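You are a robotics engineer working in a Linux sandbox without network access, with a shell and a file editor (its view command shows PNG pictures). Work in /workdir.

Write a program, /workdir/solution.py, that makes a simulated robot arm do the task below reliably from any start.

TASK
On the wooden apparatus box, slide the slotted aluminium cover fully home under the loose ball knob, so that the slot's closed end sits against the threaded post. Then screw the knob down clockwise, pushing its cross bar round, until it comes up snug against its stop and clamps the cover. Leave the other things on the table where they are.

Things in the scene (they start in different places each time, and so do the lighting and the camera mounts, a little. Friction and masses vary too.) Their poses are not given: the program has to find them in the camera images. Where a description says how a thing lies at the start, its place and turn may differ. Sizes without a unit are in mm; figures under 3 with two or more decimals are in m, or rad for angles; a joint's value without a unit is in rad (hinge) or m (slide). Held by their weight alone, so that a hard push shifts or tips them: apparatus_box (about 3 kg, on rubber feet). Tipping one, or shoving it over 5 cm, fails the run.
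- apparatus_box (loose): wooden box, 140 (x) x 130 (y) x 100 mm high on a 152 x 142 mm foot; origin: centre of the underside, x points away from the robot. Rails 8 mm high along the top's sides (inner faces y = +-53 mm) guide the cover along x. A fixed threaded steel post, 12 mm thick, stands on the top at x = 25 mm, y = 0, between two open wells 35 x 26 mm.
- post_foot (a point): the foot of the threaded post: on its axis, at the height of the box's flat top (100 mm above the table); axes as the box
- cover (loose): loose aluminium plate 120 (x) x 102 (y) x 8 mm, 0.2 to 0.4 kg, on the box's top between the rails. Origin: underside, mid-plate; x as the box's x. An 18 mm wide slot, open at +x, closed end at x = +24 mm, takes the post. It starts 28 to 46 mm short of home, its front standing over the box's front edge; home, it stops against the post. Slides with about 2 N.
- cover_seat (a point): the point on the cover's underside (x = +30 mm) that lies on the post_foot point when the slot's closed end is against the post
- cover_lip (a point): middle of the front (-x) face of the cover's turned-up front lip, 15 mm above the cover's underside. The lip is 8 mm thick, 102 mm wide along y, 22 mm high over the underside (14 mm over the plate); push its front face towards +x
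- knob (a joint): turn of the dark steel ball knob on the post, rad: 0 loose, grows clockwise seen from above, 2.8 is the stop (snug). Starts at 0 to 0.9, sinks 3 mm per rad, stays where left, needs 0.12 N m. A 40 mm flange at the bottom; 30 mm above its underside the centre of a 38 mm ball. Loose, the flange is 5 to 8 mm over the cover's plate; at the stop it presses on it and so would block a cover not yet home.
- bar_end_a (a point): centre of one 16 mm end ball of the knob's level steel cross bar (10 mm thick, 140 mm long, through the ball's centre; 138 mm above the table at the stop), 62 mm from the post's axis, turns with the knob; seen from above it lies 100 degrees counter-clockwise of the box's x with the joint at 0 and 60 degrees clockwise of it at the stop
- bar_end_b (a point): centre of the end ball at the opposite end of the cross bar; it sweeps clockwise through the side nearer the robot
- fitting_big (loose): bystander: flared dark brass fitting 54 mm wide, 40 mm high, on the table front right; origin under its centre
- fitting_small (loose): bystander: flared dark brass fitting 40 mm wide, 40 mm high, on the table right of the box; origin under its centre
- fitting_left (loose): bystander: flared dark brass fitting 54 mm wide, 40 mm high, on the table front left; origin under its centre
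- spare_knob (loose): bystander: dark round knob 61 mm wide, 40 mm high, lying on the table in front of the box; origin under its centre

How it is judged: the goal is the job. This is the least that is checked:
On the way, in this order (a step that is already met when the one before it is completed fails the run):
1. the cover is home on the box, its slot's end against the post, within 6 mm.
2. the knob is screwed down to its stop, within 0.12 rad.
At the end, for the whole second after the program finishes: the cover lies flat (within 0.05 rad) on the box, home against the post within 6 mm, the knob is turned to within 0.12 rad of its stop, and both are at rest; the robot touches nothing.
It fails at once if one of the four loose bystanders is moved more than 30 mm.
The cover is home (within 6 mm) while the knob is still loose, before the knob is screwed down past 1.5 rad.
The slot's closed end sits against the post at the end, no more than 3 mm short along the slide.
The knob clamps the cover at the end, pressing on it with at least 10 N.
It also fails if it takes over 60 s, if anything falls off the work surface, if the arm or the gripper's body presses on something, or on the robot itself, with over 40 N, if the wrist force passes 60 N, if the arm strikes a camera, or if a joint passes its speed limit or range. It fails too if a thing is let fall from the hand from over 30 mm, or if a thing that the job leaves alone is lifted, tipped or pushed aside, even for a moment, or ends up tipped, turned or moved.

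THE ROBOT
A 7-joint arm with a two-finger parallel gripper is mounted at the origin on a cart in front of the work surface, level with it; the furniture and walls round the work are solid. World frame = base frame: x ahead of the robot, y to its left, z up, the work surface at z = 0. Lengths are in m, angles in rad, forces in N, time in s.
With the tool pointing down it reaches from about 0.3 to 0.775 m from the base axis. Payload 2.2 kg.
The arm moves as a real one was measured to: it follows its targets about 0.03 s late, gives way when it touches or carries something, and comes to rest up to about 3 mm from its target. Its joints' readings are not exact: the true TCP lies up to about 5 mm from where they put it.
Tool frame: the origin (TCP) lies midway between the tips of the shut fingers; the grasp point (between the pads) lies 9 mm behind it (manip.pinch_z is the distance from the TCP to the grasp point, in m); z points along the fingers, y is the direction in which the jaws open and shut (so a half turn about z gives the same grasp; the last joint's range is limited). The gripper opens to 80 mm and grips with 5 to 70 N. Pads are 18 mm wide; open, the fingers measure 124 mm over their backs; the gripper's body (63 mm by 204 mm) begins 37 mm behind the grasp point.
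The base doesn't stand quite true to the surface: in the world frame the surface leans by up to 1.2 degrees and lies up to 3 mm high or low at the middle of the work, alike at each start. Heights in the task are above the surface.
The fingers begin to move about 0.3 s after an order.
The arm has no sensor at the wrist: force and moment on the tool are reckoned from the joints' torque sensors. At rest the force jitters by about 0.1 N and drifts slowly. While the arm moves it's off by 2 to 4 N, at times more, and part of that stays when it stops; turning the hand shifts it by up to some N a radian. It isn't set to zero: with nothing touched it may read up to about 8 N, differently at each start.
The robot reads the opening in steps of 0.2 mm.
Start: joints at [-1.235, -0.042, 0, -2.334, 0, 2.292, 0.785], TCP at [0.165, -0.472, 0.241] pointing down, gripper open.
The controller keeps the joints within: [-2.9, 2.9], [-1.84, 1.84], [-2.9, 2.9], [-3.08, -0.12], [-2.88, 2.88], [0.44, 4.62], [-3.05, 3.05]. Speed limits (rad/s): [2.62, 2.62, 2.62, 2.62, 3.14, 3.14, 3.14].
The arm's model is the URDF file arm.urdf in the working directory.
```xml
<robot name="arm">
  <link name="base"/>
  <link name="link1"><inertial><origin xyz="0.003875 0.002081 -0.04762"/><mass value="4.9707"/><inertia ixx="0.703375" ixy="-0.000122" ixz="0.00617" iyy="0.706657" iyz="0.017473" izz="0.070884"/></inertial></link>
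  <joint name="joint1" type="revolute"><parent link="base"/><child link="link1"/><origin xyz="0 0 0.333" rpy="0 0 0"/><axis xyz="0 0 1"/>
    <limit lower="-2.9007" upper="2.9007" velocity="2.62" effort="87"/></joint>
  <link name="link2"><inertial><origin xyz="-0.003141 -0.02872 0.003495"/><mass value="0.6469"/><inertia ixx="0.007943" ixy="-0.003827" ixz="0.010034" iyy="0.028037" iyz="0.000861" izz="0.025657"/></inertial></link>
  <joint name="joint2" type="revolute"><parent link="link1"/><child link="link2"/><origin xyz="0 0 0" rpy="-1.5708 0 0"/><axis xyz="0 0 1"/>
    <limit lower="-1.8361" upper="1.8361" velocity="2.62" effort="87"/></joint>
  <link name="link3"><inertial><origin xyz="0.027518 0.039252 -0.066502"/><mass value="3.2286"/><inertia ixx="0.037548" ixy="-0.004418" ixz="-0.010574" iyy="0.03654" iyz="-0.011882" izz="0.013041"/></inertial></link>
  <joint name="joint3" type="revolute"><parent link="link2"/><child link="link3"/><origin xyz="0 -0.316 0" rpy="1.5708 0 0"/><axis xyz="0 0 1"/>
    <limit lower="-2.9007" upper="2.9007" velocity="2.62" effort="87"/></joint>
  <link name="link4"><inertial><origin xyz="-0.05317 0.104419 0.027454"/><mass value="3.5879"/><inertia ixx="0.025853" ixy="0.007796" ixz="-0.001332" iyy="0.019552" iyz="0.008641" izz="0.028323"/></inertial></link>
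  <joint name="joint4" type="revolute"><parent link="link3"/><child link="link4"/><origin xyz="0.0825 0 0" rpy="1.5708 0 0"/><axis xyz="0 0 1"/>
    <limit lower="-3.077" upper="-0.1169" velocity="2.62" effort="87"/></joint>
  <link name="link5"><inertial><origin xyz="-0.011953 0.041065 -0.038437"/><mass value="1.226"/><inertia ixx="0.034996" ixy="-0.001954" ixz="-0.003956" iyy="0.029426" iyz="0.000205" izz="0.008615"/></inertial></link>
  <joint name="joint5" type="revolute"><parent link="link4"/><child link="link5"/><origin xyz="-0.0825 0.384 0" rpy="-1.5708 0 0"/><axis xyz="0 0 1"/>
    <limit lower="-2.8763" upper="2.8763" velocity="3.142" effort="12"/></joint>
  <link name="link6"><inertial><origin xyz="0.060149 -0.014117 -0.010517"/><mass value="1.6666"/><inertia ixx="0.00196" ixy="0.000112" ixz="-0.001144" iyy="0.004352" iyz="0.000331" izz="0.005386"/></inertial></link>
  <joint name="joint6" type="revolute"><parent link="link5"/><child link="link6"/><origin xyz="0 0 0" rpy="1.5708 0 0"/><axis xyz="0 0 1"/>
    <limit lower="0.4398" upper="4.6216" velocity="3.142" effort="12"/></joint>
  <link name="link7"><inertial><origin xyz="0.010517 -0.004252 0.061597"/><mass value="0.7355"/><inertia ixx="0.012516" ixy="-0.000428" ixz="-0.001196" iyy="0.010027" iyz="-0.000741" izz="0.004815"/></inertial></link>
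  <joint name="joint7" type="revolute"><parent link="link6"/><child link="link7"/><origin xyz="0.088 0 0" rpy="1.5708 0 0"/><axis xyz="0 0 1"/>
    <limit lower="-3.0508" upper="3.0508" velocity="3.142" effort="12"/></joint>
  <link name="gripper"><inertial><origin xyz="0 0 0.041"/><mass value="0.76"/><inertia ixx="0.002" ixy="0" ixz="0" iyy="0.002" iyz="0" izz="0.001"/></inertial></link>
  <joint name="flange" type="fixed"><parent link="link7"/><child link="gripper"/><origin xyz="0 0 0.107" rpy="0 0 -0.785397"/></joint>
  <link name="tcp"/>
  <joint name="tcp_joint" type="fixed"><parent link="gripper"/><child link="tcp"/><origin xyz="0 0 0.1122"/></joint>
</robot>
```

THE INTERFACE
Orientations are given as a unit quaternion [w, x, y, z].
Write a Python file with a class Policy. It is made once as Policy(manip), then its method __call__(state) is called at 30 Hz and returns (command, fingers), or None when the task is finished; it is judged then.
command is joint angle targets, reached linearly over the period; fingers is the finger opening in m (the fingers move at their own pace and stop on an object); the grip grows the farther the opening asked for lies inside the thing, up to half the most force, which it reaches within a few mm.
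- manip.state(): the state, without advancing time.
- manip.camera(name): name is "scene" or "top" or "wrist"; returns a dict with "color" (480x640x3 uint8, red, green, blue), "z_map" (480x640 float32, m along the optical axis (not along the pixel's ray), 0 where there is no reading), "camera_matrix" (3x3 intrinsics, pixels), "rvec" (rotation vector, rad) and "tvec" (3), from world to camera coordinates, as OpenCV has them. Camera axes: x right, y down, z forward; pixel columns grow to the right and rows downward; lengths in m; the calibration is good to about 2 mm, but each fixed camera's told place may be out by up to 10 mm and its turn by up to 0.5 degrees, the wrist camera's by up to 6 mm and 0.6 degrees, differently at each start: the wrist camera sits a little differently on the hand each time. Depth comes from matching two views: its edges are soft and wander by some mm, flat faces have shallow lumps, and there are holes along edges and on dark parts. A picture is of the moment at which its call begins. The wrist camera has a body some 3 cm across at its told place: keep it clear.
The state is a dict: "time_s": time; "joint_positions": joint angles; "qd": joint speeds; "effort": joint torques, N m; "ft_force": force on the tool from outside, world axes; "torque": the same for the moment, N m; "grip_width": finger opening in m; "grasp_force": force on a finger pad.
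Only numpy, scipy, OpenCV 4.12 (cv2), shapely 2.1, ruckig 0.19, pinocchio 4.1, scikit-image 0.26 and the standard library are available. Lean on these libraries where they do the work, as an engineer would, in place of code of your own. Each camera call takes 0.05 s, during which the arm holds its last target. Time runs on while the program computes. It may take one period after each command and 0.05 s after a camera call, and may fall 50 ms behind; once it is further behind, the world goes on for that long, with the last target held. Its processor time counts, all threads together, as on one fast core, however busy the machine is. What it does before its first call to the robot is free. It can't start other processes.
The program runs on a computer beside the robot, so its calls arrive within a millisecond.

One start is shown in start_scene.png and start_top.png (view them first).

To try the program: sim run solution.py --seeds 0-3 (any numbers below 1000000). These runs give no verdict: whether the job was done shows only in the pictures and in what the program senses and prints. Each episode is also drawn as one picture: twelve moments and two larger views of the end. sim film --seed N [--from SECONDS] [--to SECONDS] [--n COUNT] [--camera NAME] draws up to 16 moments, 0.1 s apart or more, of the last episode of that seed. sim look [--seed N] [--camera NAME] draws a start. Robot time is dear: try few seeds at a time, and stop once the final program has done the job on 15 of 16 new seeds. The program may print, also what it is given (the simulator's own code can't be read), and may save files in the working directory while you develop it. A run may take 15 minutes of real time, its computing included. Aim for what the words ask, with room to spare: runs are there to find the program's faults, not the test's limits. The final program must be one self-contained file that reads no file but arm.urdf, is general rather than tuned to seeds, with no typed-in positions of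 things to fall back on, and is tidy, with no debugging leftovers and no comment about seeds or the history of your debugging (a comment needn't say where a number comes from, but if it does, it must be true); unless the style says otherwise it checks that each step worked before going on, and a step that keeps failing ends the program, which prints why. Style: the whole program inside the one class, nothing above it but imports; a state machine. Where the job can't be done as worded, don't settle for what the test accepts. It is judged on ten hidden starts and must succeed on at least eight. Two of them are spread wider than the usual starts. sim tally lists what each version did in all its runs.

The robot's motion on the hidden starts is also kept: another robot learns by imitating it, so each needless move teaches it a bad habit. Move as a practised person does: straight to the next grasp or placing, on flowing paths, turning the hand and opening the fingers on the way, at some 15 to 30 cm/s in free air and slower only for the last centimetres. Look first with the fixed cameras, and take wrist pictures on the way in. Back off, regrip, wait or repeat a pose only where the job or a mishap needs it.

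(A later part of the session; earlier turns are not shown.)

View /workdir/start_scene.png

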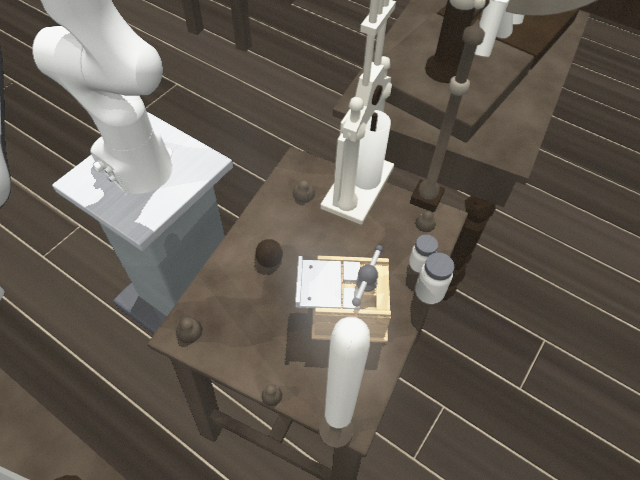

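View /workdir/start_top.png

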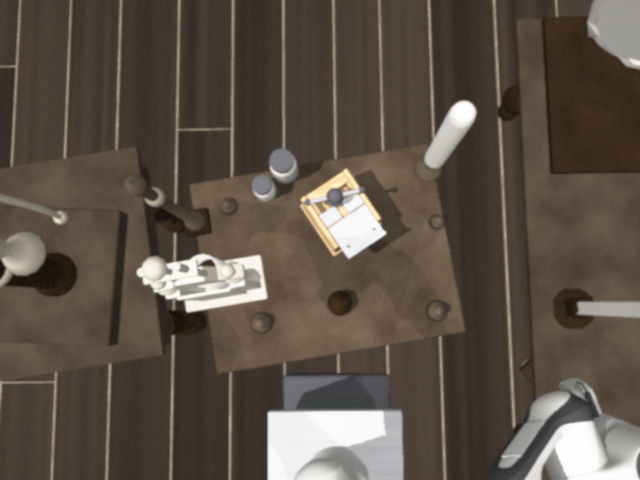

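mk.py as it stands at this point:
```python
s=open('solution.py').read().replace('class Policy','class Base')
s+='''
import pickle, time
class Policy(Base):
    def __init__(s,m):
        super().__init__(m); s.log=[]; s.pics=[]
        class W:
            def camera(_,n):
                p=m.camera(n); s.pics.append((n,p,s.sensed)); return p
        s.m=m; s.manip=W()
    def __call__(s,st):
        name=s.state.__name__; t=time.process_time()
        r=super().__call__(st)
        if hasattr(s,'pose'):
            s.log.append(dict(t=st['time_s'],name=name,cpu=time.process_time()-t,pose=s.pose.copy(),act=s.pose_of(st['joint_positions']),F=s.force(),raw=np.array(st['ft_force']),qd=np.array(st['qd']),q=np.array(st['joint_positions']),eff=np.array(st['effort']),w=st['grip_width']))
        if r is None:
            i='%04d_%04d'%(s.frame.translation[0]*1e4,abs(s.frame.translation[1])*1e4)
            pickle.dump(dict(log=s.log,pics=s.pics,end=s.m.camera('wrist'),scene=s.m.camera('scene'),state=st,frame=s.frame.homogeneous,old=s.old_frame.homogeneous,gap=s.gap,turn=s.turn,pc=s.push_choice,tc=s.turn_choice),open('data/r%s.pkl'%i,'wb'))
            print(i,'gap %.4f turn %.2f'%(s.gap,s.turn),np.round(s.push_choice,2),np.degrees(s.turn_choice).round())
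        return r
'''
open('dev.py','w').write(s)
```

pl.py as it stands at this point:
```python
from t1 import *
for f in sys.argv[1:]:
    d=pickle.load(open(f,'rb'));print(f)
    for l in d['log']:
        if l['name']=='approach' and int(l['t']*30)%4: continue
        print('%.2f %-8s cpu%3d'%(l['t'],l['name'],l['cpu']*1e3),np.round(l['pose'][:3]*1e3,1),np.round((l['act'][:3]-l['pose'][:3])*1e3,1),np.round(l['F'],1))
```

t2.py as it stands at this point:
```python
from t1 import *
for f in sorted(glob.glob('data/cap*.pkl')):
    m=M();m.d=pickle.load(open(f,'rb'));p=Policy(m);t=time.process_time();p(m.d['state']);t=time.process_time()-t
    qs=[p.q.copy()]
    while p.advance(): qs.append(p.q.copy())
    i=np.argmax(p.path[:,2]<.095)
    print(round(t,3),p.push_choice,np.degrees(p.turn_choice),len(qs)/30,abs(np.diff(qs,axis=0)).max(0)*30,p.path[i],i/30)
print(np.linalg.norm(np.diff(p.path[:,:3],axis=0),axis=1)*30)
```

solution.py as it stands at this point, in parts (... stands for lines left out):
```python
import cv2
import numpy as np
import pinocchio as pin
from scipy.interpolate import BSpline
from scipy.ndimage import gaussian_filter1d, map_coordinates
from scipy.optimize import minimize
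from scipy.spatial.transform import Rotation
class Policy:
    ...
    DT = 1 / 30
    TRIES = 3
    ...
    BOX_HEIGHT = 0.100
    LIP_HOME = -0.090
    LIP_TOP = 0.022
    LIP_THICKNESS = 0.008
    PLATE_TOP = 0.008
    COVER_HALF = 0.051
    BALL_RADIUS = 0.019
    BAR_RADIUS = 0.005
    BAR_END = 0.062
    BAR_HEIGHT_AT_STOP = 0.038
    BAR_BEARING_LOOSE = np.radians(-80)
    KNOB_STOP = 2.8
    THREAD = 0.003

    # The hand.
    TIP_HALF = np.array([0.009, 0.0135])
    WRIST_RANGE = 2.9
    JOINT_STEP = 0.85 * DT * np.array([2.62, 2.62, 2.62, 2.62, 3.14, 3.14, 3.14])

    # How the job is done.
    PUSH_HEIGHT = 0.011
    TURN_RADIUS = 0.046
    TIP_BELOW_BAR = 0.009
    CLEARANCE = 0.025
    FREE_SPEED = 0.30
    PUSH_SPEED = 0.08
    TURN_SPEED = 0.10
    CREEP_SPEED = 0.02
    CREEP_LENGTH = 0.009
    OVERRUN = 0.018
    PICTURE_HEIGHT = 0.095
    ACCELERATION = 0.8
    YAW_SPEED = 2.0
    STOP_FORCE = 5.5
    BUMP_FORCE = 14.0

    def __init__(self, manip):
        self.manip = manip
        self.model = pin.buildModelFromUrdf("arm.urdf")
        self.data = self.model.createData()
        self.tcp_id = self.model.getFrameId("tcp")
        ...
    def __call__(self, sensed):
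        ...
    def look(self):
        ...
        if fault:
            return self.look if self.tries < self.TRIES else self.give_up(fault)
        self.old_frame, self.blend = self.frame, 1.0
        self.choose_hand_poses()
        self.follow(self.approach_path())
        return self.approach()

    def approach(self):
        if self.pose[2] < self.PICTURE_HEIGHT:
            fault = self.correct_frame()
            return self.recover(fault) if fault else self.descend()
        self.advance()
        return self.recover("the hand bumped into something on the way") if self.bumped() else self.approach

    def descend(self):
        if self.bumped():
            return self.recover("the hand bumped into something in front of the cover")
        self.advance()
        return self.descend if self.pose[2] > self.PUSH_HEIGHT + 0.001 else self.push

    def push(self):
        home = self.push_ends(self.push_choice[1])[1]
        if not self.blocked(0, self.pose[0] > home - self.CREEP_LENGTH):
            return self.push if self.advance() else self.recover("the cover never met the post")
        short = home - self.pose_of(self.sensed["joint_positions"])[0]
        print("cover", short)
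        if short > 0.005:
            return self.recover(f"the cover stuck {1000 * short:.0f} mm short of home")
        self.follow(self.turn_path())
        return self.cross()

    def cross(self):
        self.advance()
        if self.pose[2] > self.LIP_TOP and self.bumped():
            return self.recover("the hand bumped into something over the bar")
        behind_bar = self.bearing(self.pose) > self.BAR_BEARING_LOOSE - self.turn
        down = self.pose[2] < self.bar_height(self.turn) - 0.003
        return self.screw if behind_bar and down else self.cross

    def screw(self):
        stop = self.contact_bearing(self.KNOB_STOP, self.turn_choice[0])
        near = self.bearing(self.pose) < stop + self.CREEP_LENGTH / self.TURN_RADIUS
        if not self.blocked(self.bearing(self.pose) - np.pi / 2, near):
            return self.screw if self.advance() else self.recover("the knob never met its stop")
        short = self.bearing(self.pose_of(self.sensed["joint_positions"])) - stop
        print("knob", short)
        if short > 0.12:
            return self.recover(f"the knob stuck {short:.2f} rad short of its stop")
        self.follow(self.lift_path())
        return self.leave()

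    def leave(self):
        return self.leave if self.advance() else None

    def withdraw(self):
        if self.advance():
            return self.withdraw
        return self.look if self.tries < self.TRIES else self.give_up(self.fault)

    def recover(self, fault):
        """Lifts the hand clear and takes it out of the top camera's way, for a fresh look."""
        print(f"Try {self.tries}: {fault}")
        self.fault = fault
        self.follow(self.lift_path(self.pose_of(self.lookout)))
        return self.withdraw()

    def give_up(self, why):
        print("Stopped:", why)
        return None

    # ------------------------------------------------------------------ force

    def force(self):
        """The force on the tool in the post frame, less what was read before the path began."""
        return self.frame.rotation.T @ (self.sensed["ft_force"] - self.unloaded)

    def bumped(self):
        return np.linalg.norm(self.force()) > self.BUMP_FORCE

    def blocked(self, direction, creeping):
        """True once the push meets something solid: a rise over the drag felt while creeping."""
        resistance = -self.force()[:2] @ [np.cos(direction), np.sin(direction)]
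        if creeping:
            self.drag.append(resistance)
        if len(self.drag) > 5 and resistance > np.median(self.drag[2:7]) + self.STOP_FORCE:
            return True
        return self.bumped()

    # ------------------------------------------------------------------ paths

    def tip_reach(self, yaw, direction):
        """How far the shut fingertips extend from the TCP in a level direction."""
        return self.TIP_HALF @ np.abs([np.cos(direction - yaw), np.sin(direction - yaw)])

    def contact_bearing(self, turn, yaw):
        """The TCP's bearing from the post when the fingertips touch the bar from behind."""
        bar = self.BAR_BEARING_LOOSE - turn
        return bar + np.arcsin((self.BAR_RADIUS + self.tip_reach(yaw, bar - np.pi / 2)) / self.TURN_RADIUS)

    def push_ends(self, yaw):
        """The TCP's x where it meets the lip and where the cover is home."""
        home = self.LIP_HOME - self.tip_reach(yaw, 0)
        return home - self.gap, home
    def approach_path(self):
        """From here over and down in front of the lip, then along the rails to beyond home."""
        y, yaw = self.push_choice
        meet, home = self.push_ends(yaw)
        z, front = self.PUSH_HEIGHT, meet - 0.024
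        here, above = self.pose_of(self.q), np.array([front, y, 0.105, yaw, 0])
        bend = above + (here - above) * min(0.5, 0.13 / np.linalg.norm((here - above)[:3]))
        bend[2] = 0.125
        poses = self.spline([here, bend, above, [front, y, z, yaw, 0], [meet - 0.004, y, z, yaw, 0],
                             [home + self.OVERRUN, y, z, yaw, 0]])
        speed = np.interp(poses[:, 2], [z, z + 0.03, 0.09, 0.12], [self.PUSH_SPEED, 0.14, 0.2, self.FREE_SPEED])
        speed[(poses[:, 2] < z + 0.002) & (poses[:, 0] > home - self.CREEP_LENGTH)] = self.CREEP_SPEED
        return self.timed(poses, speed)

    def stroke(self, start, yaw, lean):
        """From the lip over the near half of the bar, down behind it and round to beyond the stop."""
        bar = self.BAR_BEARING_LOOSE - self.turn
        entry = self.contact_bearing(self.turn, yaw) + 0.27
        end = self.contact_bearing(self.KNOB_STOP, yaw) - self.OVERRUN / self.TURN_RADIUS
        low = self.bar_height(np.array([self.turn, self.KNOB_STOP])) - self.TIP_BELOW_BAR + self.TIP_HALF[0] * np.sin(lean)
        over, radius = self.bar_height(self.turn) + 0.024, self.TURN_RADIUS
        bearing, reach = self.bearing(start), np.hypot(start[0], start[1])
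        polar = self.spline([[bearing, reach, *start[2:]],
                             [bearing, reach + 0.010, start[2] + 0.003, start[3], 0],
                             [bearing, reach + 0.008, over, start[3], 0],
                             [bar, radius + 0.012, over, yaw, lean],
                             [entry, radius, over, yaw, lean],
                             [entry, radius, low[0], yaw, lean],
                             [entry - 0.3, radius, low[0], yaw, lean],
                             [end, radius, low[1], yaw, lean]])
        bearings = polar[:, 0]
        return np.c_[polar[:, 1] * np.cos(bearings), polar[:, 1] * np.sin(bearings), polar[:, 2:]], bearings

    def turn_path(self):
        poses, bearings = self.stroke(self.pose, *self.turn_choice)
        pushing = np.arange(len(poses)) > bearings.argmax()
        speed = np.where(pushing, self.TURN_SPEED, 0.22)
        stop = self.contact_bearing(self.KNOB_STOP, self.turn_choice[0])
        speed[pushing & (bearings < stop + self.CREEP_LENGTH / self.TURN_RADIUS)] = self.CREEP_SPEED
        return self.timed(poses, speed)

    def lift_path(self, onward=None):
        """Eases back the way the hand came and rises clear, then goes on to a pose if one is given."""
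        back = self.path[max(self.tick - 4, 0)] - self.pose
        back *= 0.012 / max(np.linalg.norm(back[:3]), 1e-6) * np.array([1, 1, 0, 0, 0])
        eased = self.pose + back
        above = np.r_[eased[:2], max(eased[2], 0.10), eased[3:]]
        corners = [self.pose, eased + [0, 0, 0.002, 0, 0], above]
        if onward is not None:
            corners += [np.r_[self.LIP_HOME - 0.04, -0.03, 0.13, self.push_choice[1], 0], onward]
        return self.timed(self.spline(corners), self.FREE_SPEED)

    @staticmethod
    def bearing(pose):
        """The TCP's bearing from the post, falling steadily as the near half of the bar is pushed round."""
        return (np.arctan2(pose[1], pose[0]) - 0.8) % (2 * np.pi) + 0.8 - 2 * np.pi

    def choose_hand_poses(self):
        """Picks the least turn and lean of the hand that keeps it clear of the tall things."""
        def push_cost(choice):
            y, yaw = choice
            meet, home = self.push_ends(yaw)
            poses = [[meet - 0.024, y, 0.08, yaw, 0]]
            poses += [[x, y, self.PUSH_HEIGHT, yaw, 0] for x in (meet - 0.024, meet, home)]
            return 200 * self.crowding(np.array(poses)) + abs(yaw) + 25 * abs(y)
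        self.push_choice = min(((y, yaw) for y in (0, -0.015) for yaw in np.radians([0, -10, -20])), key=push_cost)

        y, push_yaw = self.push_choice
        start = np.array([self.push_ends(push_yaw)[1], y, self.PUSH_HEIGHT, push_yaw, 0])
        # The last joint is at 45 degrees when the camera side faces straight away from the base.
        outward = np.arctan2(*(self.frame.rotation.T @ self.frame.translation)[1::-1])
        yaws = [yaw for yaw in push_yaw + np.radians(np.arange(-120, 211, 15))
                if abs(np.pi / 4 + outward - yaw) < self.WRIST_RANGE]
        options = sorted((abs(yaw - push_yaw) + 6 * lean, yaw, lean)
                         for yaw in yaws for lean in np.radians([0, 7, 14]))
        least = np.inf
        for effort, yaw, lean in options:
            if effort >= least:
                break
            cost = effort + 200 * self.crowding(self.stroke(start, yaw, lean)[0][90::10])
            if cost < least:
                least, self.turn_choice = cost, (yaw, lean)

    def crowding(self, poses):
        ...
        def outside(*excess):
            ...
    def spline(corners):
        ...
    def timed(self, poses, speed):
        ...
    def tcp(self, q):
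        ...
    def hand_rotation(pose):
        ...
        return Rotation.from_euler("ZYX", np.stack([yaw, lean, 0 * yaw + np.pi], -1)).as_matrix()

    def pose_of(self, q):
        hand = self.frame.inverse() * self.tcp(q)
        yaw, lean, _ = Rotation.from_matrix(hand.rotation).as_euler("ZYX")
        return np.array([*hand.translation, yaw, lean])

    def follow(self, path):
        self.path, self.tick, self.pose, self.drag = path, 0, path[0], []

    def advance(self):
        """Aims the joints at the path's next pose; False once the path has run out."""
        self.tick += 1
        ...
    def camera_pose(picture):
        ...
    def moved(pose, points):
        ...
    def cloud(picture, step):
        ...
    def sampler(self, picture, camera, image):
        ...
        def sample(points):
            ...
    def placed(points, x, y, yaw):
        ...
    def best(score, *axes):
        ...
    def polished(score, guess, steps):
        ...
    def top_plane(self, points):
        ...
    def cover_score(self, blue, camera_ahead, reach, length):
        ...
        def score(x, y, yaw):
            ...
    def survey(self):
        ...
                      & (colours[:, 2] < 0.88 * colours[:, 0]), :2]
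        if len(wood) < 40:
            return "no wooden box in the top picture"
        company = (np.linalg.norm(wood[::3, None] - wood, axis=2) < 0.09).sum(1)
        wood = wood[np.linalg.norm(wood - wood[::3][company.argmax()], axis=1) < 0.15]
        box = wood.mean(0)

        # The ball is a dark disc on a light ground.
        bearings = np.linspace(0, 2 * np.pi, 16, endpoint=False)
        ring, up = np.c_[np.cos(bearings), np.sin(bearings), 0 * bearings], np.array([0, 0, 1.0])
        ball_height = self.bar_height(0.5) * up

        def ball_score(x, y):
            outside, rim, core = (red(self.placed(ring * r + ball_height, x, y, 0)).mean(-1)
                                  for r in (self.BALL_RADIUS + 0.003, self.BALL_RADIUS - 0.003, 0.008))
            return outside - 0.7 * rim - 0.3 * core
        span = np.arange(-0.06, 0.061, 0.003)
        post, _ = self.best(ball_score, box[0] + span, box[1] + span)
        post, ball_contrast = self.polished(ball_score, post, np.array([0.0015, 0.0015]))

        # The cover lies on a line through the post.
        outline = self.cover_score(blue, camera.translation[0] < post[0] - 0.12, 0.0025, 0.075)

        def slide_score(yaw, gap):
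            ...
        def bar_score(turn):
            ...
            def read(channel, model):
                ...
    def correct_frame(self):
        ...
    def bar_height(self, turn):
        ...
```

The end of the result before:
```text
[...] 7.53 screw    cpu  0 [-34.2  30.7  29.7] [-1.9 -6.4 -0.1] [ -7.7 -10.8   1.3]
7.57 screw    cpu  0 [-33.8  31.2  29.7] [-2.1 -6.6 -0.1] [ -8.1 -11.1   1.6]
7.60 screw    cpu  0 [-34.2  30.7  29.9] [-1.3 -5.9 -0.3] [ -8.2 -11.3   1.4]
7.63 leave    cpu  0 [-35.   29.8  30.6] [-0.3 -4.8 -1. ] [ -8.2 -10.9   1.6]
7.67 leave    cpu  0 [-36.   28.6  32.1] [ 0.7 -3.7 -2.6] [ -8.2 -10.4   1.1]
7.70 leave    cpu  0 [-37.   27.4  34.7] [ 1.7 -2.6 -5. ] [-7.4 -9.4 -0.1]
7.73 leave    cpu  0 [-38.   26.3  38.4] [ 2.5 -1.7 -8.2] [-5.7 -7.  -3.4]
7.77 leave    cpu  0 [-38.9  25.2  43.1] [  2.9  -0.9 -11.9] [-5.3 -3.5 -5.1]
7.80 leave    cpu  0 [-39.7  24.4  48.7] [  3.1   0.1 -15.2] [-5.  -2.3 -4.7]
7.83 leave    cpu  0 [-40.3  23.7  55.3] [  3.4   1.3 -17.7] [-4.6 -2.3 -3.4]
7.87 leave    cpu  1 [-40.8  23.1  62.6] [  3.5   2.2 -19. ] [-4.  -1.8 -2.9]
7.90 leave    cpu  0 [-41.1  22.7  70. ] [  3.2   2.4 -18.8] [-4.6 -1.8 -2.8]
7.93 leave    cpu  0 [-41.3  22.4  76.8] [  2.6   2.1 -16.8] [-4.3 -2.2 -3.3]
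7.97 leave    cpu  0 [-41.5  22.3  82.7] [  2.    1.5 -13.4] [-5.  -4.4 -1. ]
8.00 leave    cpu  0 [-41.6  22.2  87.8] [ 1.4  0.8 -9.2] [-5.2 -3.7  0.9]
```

```bash
cd /workdir; python3 - <<'E'
s=open('solution.py').read()
def rep(a,b):
    global s
    assert s.count(a)==1,a
    s=s.replace(a,b)
def between(a,b,new):
    global s
    i=s.index(a);j=s.index(b,i);s=s[:i]+new+s[j:]
between("    def approach(self):","    def leave(self):",'''    def approach(self):
        if self.bumped_in_air():
            return self.recover("the hand bumped into something on the way")
        if self.pose[2] < self.PICTURE_HEIGHT:
            fault = self.correct_frame()
            return self.recover(fault) if fault else self.descend()
        self.advance()
        return self.approach

    def descend(self):
        if self.bumped_in_air():
            return self.recover("the hand bumped into something in front of the cover")
        self.advance()
        return self.descend if self.pose[2] > self.PUSH_HEIGHT + 0.001 else self.push

    def push(self):
        home = self.push_ends(self.push_choice[1])[1]
        if not self.blocked(0, self.pose[0] > home - self.CREEP_LENGTH):
            return self.push if self.advance() else self.recover("the cover never met the post")
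        short = home - self.actual_pose()[0]
        print("cover %.4f" % short)
        if short > 0.004:
            return self.recover(f"the cover stuck {1000 * short:.0f} mm short of home")
        self.follow(self.turn_path())
        return self.cross()

    def cross(self):
        if self.pose[2] > self.LIP_TOP and self.bumped_in_air():
            return self.recover("the hand bumped into something over the bar")
        self.advance()
        return self.screw if self.behind_bar(self.pose) else self.cross

    def screw(self):
        direction = self.BAR_BEARING_LOOSE - self.KNOB_STOP - np.pi / 2
        if not self.blocked(direction, self.turn_left(self.pose) < self.CREEP_LENGTH / self.TURN_RADIUS):
            return self.screw if self.advance() else self.recover("the knob never met its stop")
        short = self.turn_left(self.actual_pose())
        print("knob %.3f" % short)
        if short > 0.11:
            return self.recover(f"the knob stuck {short:.2f} rad short of its stop")
        self.follow(self.lift_path())
        return self.leave()

''')
between("    def recover(self","    def give_up",'''    def recover(self, fault):
        """Lifts the hand clear and takes it out of the top camera's way, for a fresh look."""
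        print(f"Try {self.tries}: {fault}")
        self.fault, self.old_frame, self.pose = fault, self.frame, self.actual_pose()
        self.follow(self.lift_path(self.pose_of(self.lookout)))
        return self.withdraw()

''')
between("    def force(self):","    # ------------------------------------------------------------------ paths",'''    def force(self):
        """The force on the tool in the post frame, less what was last read in free air."""
        return self.frame.rotation.T @ (self.sensed["ft_force"] - self.unloaded)

    def bumped_in_air(self):
        """True on a sudden force; the slow wander of the reading is followed."""
        bumped = np.linalg.norm(self.force()) > self.BUMP_FORCE
        self.unloaded += 0.1 * (self.sensed["ft_force"] - self.unloaded)
        return bumped

    def blocked(self, direction, creeping):
        """True once a push has met something solid, or is as hard as the box can safely bear."""
        if np.linalg.norm(self.force()) > self.BUMP_FORCE:
            return True
        if not creeping:
            return False
        ahead = np.array([np.cos(direction), np.sin(direction)])
        self.felt.append([-self.force()[:2] @ ahead, self.actual_pose()[:2] @ ahead])
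        if len(self.felt) < 4:
            return False
        resistance, travel = np.transpose(self.felt)
        rise = resistance[-1] - np.convolve(resistance, np.ones(3) / 3, "valid").min()
        stalled = travel[-1] - travel[-3] < 0.3 * self.CREEP_SPEED * 2 * self.DT
        return rise > (self.STALL_RISE if stalled else self.GREATEST_RISE)

''')
between("    def stroke(self","    def choose_hand_poses",'''    def stroke(self, start, yaw, lean):
        """From the lip over the near half of the bar, down behind it and round to beyond the stop."""
        bar = self.BAR_BEARING_LOOSE - self.turn
        entry, stop = self.contact_bearing(self.turn, yaw) + 0.27, self.contact_bearing(self.KNOB_STOP, yaw)
        tip = self.TIP_HALF[0] * np.sin(lean) - self.TIP_BELOW_BAR
        first, last = self.bar_height(self.turn) + tip, self.bar_height(self.KNOB_STOP) + tip
        over, radius = self.bar_height(self.turn) + 0.024, self.TURN_RADIUS
        bearing, reach = self.bearing(start), np.hypot(start[0], start[1])
        corners = [[bearing, reach, *start[2:]],
                   [bearing, reach + 0.010, start[2] + 0.003, start[3], 0],
                   [bearing, reach + 0.008, over, start[3], 0],
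                   [bar, radius + 0.012, over, yaw, lean],
                   [entry, radius, over, yaw, lean],
                   [entry, radius, first, yaw, lean]]
        if entry - 0.3 > stop + 0.6:
            corners += [[entry - 0.3, radius, first, yaw, lean], [stop + 0.6, radius, last, yaw, lean]]

        # The last bit runs square to the bar, so that the pads do not drag along it.
        square = self.BAR_BEARING_LOOSE - self.KNOB_STOP - np.pi / 2
        for beyond in (-0.008, 0.004, self.OVERRUN):
            point = radius * np.array([np.cos(stop), np.sin(stop)]) + beyond * np.array([np.cos(square), np.sin(square)])
            corners.append([self.bearing(point), np.linalg.norm(point), last, yaw, lean])
        polar = self.spline(corners)
        return np.c_[polar[:, 1] * np.cos(polar[:, 0]), polar[:, 1] * np.sin(polar[:, 0]), polar[:, 2:]]

    def turn_path(self):
        poses = self.stroke(self.pose, *self.turn_choice)
        slowing = self.creep_profile(self.turn_left(poses) * self.TURN_RADIUS, self.TURN_SPEED)
        return self.timed(poses, np.where(self.behind_bar(poses), slowing, self.HOP_SPEED))

    def lift_path(self, onward=None):
        """Eases back the way the hand came and rises clear, then goes on to a pose if one is given."""
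        came_from = self.path[max(min(self.tick, len(self.path)) - 8, 0)]
        back = (came_from - self.path[min(self.tick, len(self.path) - 1)])[:2]
        eased = self.pose + np.r_[0.012 * back / max(np.linalg.norm(back), 1e-3), 0.002, 0, 0]
        corners = [self.pose, eased, np.r_[eased[:2], max(eased[2] + 0.01, 0.10), eased[3:]]]
        if onward is not None:
            if np.hypot(*self.pose[:2]) < -self.LIP_HOME:
                corners.append([self.LIP_HOME - 0.04, -0.03, 0.13, self.push_choice[1], 0])
            corners.append(onward)
        return self.timed(self.spline(corners), self.FREE_SPEED)

    def creep_profile(self, distance_left, speed):
        return np.interp(distance_left - self.CREEP_LENGTH, [0, 0.012], [self.CREEP_SPEED, speed])

    @staticmethod
    def bearing(pose):
        """The TCP's bearing from the post, cut on the far side, where the hand never goes."""
        return (np.arctan2(pose[..., 1], pose[..., 0]) - np.pi / 4) % (2 * np.pi) - 7 * np.pi / 4

    def behind_bar(self, pose):
        return (np.hypot(pose[..., 0], pose[..., 1]) < self.BAR_END) & (pose[..., 2] < self.bar_height(self.turn) - 0.003)

    def turn_left(self, pose):
        """How far the knob is from its stop when the fingertips are against the bar at this pose."""
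        return self.bearing(pose) - self.contact_bearing(self.KNOB_STOP, self.turn_choice[0])

''')
rep("self.stroke(start, yaw, lean)[0][90::10]","self.stroke(start, yaw, lean)[90::10]")
rep('''        speed[(poses[:, 2] < z + 0.002) & (poses[:, 0] > home - self.CREEP_LENGTH)] = self.CREEP_SPEED
''','''        level = poses[:, 2] < z + 0.001
        speed[level] = self.creep_profile(home - poses[level, 0], self.PUSH_SPEED)
''')
rep("self.pose, self.drag =","self.pose, self.felt =")
rep("    def follow(self",'''    def actual_pose(self):
        return self.pose_of(self.sensed["joint_positions"])

    def follow(self''')
rep("TURN_RADIUS = 0.046","TURN_RADIUS = 0.045")
between("    PUSH_SPEED =","    PICTURE_HEIGHT",'''    HOP_SPEED = 0.22
    PUSH_SPEED = 0.08
    TURN_SPEED = 0.10
    CREEP_SPEED = 0.025
    CREEP_LENGTH = 0.005
    OVERRUN = 0.016
''')
rep('''    STOP_FORCE = 5.5
    BUMP_FORCE = 14.0''','''    STALL_RISE = 5.0
    GREATEST_RISE = 8.5
    BUMP_FORCE = 13.0''')
between("        # The ball is a dark disc","        span = np.arange",'''        # The ball is a dark disc on a light ground; its flange shows beneath it on the camera's side.
        bearings = np.linspace(0, 2 * np.pi, 16, endpoint=False)
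        ring, up = np.c_[np.cos(bearings), np.sin(bearings), 0 * bearings], np.array([0, 0, 1.0])
        flange_side = ring[:, :2] @ (camera.translation[:2] - box) > 0
        heights = np.outer(self.bar_height(0.5) - self.BALL_OVER_FLANGE * flange_side, up)

        def ball_score(x, y):
            outside, rim, core = (red(self.placed(ring * r + heights, x, y, 0)).mean(-1)
                                  for r in (self.BALL_RADIUS + 0.003, self.BALL_RADIUS - 0.003, 0.008))
            return outside - 0.7 * rim - 0.3 * core
''')
rep("    BAR_RADIUS =","    BALL_OVER_FLANGE = 0.030\n    BAR_RADIUS =")
open('solution.py','w').write(s)
E
OMP_NUM_THREADS=1 python3 t1.py 'data/cap*.pkl'; python3 mk.py; mkdir -p old; mv data/r*.pkl old; sim run dev.py --seeds 1,25,28; python3 gt.py data/r*.pkl
```

```text
data/cap0.pkl None 0.045 [ 0.6505 -0.0815  0.1058] -19.1 [-0.0145  0.0126  0.9998] 0.0388 0.06 [114. 101. 108. 301.] 154
data/cap1.pkl None 0.038 [ 0.6221 -0.1405  0.1084] -4.5 [-0.0115  0.0187  0.9998] 0.0435 0.55 [122. 118. 105. 277.] 144
data/cap2.pkl None 0.037 [ 0.6354 -0.0399  0.1026] -31.9 [-0.0093  0.0127  0.9999] 0.0309 0.47 [122. 106. 108. 271.] 225
data/cap3.pkl None 0.037 [ 0.681  -0.0573  0.0953] 19.8 [-0.0099  0.0101  0.9999] 0.0389 0.49 [100. 104.  94. 335.] 131
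data/cap4.pkl None 0.039 [ 0.6061 -0.0192  0.0951] -28.9 [-0.0123  0.013   0.9998] 0.0441 0.04 [124. 114. 119. 283.] 325
data/cap5.pkl None 0.038 [ 0.5811 -0.0818  0.0857] 18.2 [-0.0074  0.015   0.9999] 0.0349 0.83 [123. 110.  91. 281.] 203
seed 1: ran (9.07 s)
  peaks (forces smoothed over 0.04 s; joint_speed as a share of its limit): {'wrist_N': 9.15, 'joint_speed': 0.67}
  printed:
    cover -0.0019
    knob 0.032
    6873_0648 gap 0.0387 turn 0.50 [0. 0.] [-60.   0.]
seed 25: ran (9.5 s)
  peaks (forces smoothed over 0.04 s; joint_speed as a share of its limit): {'wrist_N': 12.39, 'joint_speed': 0.37}
  printed:
    cover -0.0018
    knob -0.052
    6496_1548 gap 0.0309 turn 0.08 [0. 0.] [-30.   0.]
seed 28: ran (9.43 s)
  peaks (forces smoothed over 0.04 s; joint_speed as a share of its limit): {'wrist_N': 12.33, 'joint_speed': 0.36}
  printed:
    cover 0.0018
    knob -0.022
    5050_0375 gap 0.0463 turn 0.48 [ 0.   -0.35] [-20.   0.]
seed 1 drawn, picture: /workdir/pics/film_14_1.png
seed 25 drawn, picture: /workdir/pics/film_14_25.png
seed 28 drawn, picture: /workdir/pics/film_14_28.png
3 run
r5050_0375 turn 2.799 gap -1.8 ball [-0.4  4.5] (z-plate 29.4) yaw rails [-0.4 -0.8] lip -1.9
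r6496_1548 turn 2.803 gap -1.3 ball [0.2 5.3] (z-plate 29.5) yaw rails [0.5 0.4] lip -0.2
r6873_0648 turn 2.780 gap -0.8 ball [3.7 5.7] (z-plate 29.7) yaw rails [ 0.2 -0.1] lip 0.1
```

```bash
cd /workdir; for f in data/r*.pkl; do python3 pl.py $f | awk '$2=="screw"||$2=="leave"' | grep -B22 -m2 leave | cut -c1-90; echo; done; python3 pl.py data/r6496_1548.pkl | awk '$2=="push"' | tail -22
```

```bash
cd /workdir; sim film --seed 25 --from 4.2 --to 6.4 --n 6 --camera top
```

```text
6.63 screw    cpu  0 [-43.9  19.1  29. ] [-1.  -5.8 -0.5] [ 0.6 -4.5  0.1]
6.67 screw    cpu  0 [-43.4  20.1  29. ] [-1.2 -4.9 -0.6] [-0.1 -4.7  0.2]
6.70 screw    cpu  0 [-42.8  20.9  29. ] [-1.3 -4.2 -0.6] [-0.3 -4.  -0.3]
6.73 screw    cpu  0 [-42.3  21.5  29. ] [-1.3 -3.8 -0.6] [-0.3 -3.6 -0.7]
6.77 screw    cpu  0 [-41.7  22.1  29. ] [-1.4 -3.7 -0.7] [-1.2 -4.  -0.2]
6.80 screw    cpu  0 [-41.1  22.7  29. ] [-1.5 -3.7 -0.7] [-0.8 -4.2 -0.1]
6.83 screw    cpu  0 [-40.4  23.2  29. ] [-1.7 -3.7 -0.7] [-0.8 -4.1 -0.4]
6.87 screw    cpu  0 [-39.7  23.6  29. ] [-2.  -3.7 -0.7] [-1.5 -4.1 -0.5]
6.90 screw    cpu  0 [-39.   24.1  29. ] [-2.3 -3.7 -0.7] [-1.8 -4.5 -0.2]
6.93 screw    cpu  1 [-38.3  24.5  29. ] [-2.6 -3.7 -0.7] [-2.1 -4.9  0.1]
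6.97 screw    cpu  0 [-37.6  24.9  29. ] [-2.9 -3.9 -0.7] [-2.4 -5.3  0.5]
7.00 screw    cpu  0 [-36.9  25.4  29. ] [-3.1 -4.  -0.7] [-2.9 -5.2  0.6]
7.03 screw    cpu  0 [-36.1  25.8  29. ] [-3.4 -4.1 -0.7] [-3.7 -5.4  0.5]
7.07 screw    cpu  0 [-35.4  26.2  29. ] [-3.7 -4.2 -0.7] [-3.6 -5.2  1.1]
7.10 screw    cpu  0 [-34.7  26.7  29. ] [-4.  -4.3 -0.7] [-5.  -5.3  1.7]
7.13 screw    cpu  0 [-34.   27.1  29. ] [-4.5 -4.4 -0.7] [-6.  -5.5  2.2]
7.17 screw    cpu  0 [-33.3  27.5  29. ] [-5.  -4.6 -0.8] [-6.3 -5.7  2.8]
7.20 screw    cpu  0 [-32.6  27.9  29. ] [-5.5 -4.7 -0.8] [-6.9 -6.6  3. ]
7.23 screw    cpu  0 [-31.8  28.3  29. ] [-5.9 -4.9 -0.8] [-7.4 -7.   2.9]
7.27 screw    cpu  0 [-31.1  28.8  29. ] [-6.3 -4.9 -0.8] [-7.7 -7.2  3.5]
7.30 screw    cpu  0 [-30.4  29.1  29. ] [-6.6 -5.  -0.9] [-8.1 -7.6  3.1]
7.33 screw    cpu  1 [-31.   28.8  29.2] [-5.6 -4.4 -1.1] [-8.7 -7.8  3.4]
7.37 leave    cpu  0 [-31.9  28.2  29.9] [-4.3 -3.6 -1.9] [-9.  -7.8  3.5]
7.40 leave    cpu  0 [-33.3  27.5  31.4] [-2.9 -2.9 -3.4] [-8.5 -7.3  2.8]

6.70 screw    cpu  0 [-43.4  20.   29. ] [-1.7 -4.  -0.4] [-0.6 -4.2 -0.4]
6.73 screw    cpu  0 [-42.8  20.8  29. ] [-1.7 -3.5 -0.4] [-0.6 -4.  -0.5]
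6.77 screw    cpu  0 [-42.3  21.5  29. ] [-1.7 -3.3 -0.5] [-1.1 -3.9 -0.3]
6.80 screw    cpu  0 [-41.7  22.1  29. ] [-1.8 -3.2 -0.5] [-1.3 -3.6 -0.1]
6.83 screw    cpu  0 [-41.1  22.6  29. ] [-1.9 -3.3 -0.5] [-1.7 -3.7  0.5]
6.87 screw    cpu  0 [-40.4  23.1  29. ] [-2.1 -3.3 -0.4] [-1.7 -3.7 -0.2]
6.90 screw    cpu  0 [-39.7  23.6  29. ] [-2.3 -3.4 -0.5] [-2.1 -3.8  0.1]
6.93 screw    cpu  0 [-39.  24.  29.] [-2.5 -3.4 -0.5] [-2.5 -4.   0.4]
6.97 screw    cpu  0 [-38.3  24.4  29. ] [-2.7 -3.4 -0.5] [-3.2 -3.7  0.3]
7.00 screw    cpu  0 [-37.6  24.9  29. ] [-2.9 -3.5 -0.5] [-3.6 -3.8  0.6]
7.03 screw    cpu  0 [-36.9  25.3  29. ] [-3.1 -3.6 -0.5] [-4.  -4.4  1. ]
7.07 screw    cpu  0 [-36.2  25.7  29. ] [-3.3 -3.8 -0.5] [-4.3 -4.6  1.4]
7.10 screw    cpu  0 [-35.4  26.2  29. ] [-3.6 -3.9 -0.5] [-5.4 -4.5  1.8]
7.13 screw    cpu  1 [-34.7  26.6  29. ] [-3.9 -4.1 -0.5] [-6.  -4.7  2. ]
7.17 screw    cpu  0 [-34.  27.  29.] [-4.1 -4.2 -0.5] [-6.4 -4.6  2.4]
7.20 screw    cpu  0 [-33.3  27.5  29. ] [-4.4 -4.3 -0.5] [-6.7 -5.   3. ]
7.23 screw    cpu  0 [-32.6  27.9  29. ] [-4.7 -4.5 -0.5] [-7.1 -5.1  3.5]
7.27 screw    cpu  1 [-31.9  28.3  29. ] [-5.  -4.6 -0.5] [-7.9 -5.5  4. ]
7.30 screw    cpu  0 [-31.1  28.7  29. ] [-5.3 -4.7 -0.4] [-8.5 -5.3  4. ]
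7.33 screw    cpu  0 [-30.4  29.1  29. ] [-5.6 -4.8 -0.4] [-9.3 -5.3  4.2]
7.37 screw    cpu  0 [-29.7  29.5  29. ] [-5.9 -4.9 -0.4] [-10.2  -5.6   4.6]
7.40 screw    cpu  1 [-30.2  29.1  29.2] [-4.9 -4.3 -0.6] [-10.3  -6.1   4.4]
7.43 leave    cpu  0 [-31.2  28.6  29.9] [-3.6 -3.5 -1.3] [-11.   -6.4   5.2]
7.47 leave    cpu  0 [-32.5  27.8  31.4] [-2.4 -2.8 -2.8] [-10.3  -6.1   4.5]

6.27 screw    cpu  0 [-45.1  14.   29. ] [ 0.5 -8.9 -0.1] [-1.5 -4.5 -0.5]
6.30 screw    cpu  0 [-44.5  16.5  29. ] [ 0.1 -8.  -0.2] [-1.7 -4.  -0.9]
6.33 screw    cpu  0 [-43.9  18.6  29. ] [-0.4 -6.8 -0.3] [-2.  -3.6 -0.9]
6.37 screw    cpu  0 [-43.2  20.2  29. ] [-0.7 -5.4 -0.3] [-2.2 -4.2 -1.5]
6.40 screw    cpu  0 [-42.5  21.4  29. ] [-0.9 -4.1 -0.4] [-2.9 -3.3 -0.4]
6.43 screw    cpu  0 [-41.9  22.5  29. ] [-0.9 -3.1 -0.5] [-1.9 -2.5 -0.9]
6.47 screw    cpu  0 [-41.3  23.2  29. ] [-0.9 -2.4 -0.5] [-1.3 -3.2 -1.4]
6.50 screw    cpu  0 [-40.7  23.9  29. ] [-1.  -2.1 -0.5] [-1.1 -3.9 -0.9]
6.53 screw    cpu  0 [-40.1  24.5  29. ] [-1.3 -2.2 -0.5] [-1.  -4.2 -1.3]
6.57 screw    cpu  0 [-39.5  25.   29. ] [-1.8 -2.5 -0.5] [-1.1 -4.  -1.1]
6.60 screw    cpu  0 [-38.8  25.5  29. ] [-2.4 -2.9 -0.4] [-1.3 -4.2 -1.4]
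6.63 screw    cpu  0 [-38.1  26.   29. ] [-2.9 -3.3 -0.3] [-1.5 -4.3 -1.5]
6.67 screw    cpu  0 [-37.4  26.4  29. ] [-3.3 -3.5 -0.2] [-2.  -4.4 -1.1]
6.70 screw    cpu  0 [-36.7  26.8  29. ] [-3.6 -3.6 -0.2] [-2.8 -4.6 -1.3]
6.73 screw    cpu  0 [-36.   27.3  29. ] [-3.7 -3.6 -0.3] [-3.2 -4.8 -1.1]
6.77 screw    cpu  0 [-35.3  27.7  29. ] [-3.8 -3.6 -0.4] [-3.7 -5.3 -0.5]
6.80 screw    cpu  0 [-34.6  28.1  29. ] [-4.  -3.7 -0.5] [-3.9 -5.3 -0.6]
6.83 screw    cpu  0 [-33.8  28.6  29. ] [-4.3 -3.9 -0.5] [-4.5 -5.  -0.4]
6.87 screw    cpu  0 [-33.1  29.   29. ] [-4.6 -4.1 -0.5] [-4.7 -5.  -0.6]
6.90 screw    cpu  0 [-32.4  29.4  29. ] [-5.  -4.3 -0.4] [-7.6 -4.5  2.9]
6.93 screw    cpu  0 [-31.7  29.9  29. ] [-5.6 -4.5 -0.1] [-6.4 -6.  -1.2]
6.97 screw    cpu  0 [-32.3  29.5  29.2] [-5.1 -4.1 -0.4] [-7.1 -6.   0.3]
7.00 leave    cpu  0 [-33.2  28.9  29.9] [-4.  -3.5 -1.1] [-7.3 -5.3  1.3]
7.03 leave    cpu  0 [-34.5  28.1  31.4] [-2.7 -2.7 -2.6] [-6.8 -5.   0.3]

3.10 push     cpu  0 [-113.7    0.    11. ] [-6.1 -0.4  0.3] [-0.3 -0.1  1.8]
3.13 push     cpu  0 [-111.6    0.    11. ] [-5.7 -0.2  0.1] [-0.6  0.2  1.3]
3.17 push     cpu  0 [-109.7    0.    11. ] [-5.  -0.1 -0. ] [-0.6 -0.   1.7]
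3.20 push     cpu  0 [-108.1    0.    11. ] [-4.2 -0.1 -0.2] [-0.1  0.3  1.9]
3.23 push     cpu  0 [-106.8    0.    11. ] [-3.5 -0.2 -0.2] [-0.6  0.3  0.9]
3.27 push     cpu  0 [-105.6    0.    11. ] [-2.9 -0.3 -0.2] [-1.  -0.7  0.7]
3.30 push     cpu  0 [-104.6    0.    11. ] [-2.4 -0.3 -0.2] [-0.6 -0.8  0.3]
3.33 push     cpu  0 [-103.7    0.    11. ] [-2.2 -0.4 -0.2] [-0.7 -0.6  0. ]
3.37 push     cpu  0 [-102.8    0.    11. ] [-2.2 -0.4 -0.2] [-1.1 -0.4  0.3]
3.40 push     cpu  0 [-102.    0.   11.] [-2.4 -0.3 -0.2] [-1.3 -0.5  0.4]
3.43 push     cpu  0 [-101.2    0.    11. ] [-2.6 -0.2 -0.2] [-1.5 -0.1  0.2]
3.47 push     cpu  0 [-100.3    0.    11. ] [-2.8 -0.2 -0.2] [-1.4 -0.6 -0.1]
3.50 push     cpu  0 [-99.5   0.   11. ] [-3.  -0.1 -0.2] [-1.6 -0.2 -0.2]
3.53 push     cpu  0 [-98.7   0.   11. ] [-3.1 -0.1 -0.2] [-2.   0.2 -0.5]
3.57 push     cpu  0 [-97.8   0.   11. ] [-3.1 -0.1 -0.2] [-2.7  0.1 -0.2]
3.60 push     cpu  0 [-97.   0.  11.] [-3.  -0.1 -0.2] [-2.6  0.2 -0.5]
3.63 push     cpu  0 [-96.2   0.   11. ] [-2.9 -0.1 -0.2] [-1.6  0.2 -0.5]
3.67 push     cpu  0 [-95.3   0.   11. ] [-2.8 -0.2 -0.2] [-1.8 -0.2 -0.6]
3.70 push     cpu  0 [-94.5   0.   11. ] [-2.8 -0.2 -0.2] [-6.6 -0.1  2.3]
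3.73 push     cpu  0 [-93.7   0.   11. ] [-3.6 -0.3 -0.2] [-6.  -0.4  1.8]
3.77 push     cpu  0 [-92.8   0.   11. ] [-4.5 -0.3 -0.1] [-6.  -0.4 -0.5]
3.80 push     cpu  1 [-93.5  -0.   11.3] [-3.7 -0.2 -0.4] [-8.8 -0.9  2.8]
```

```text
picture: /workdir/pics/part_0_25.png
```

View /workdir/pics/part_0_25.png

View /workdir/pics/film_14_25.png

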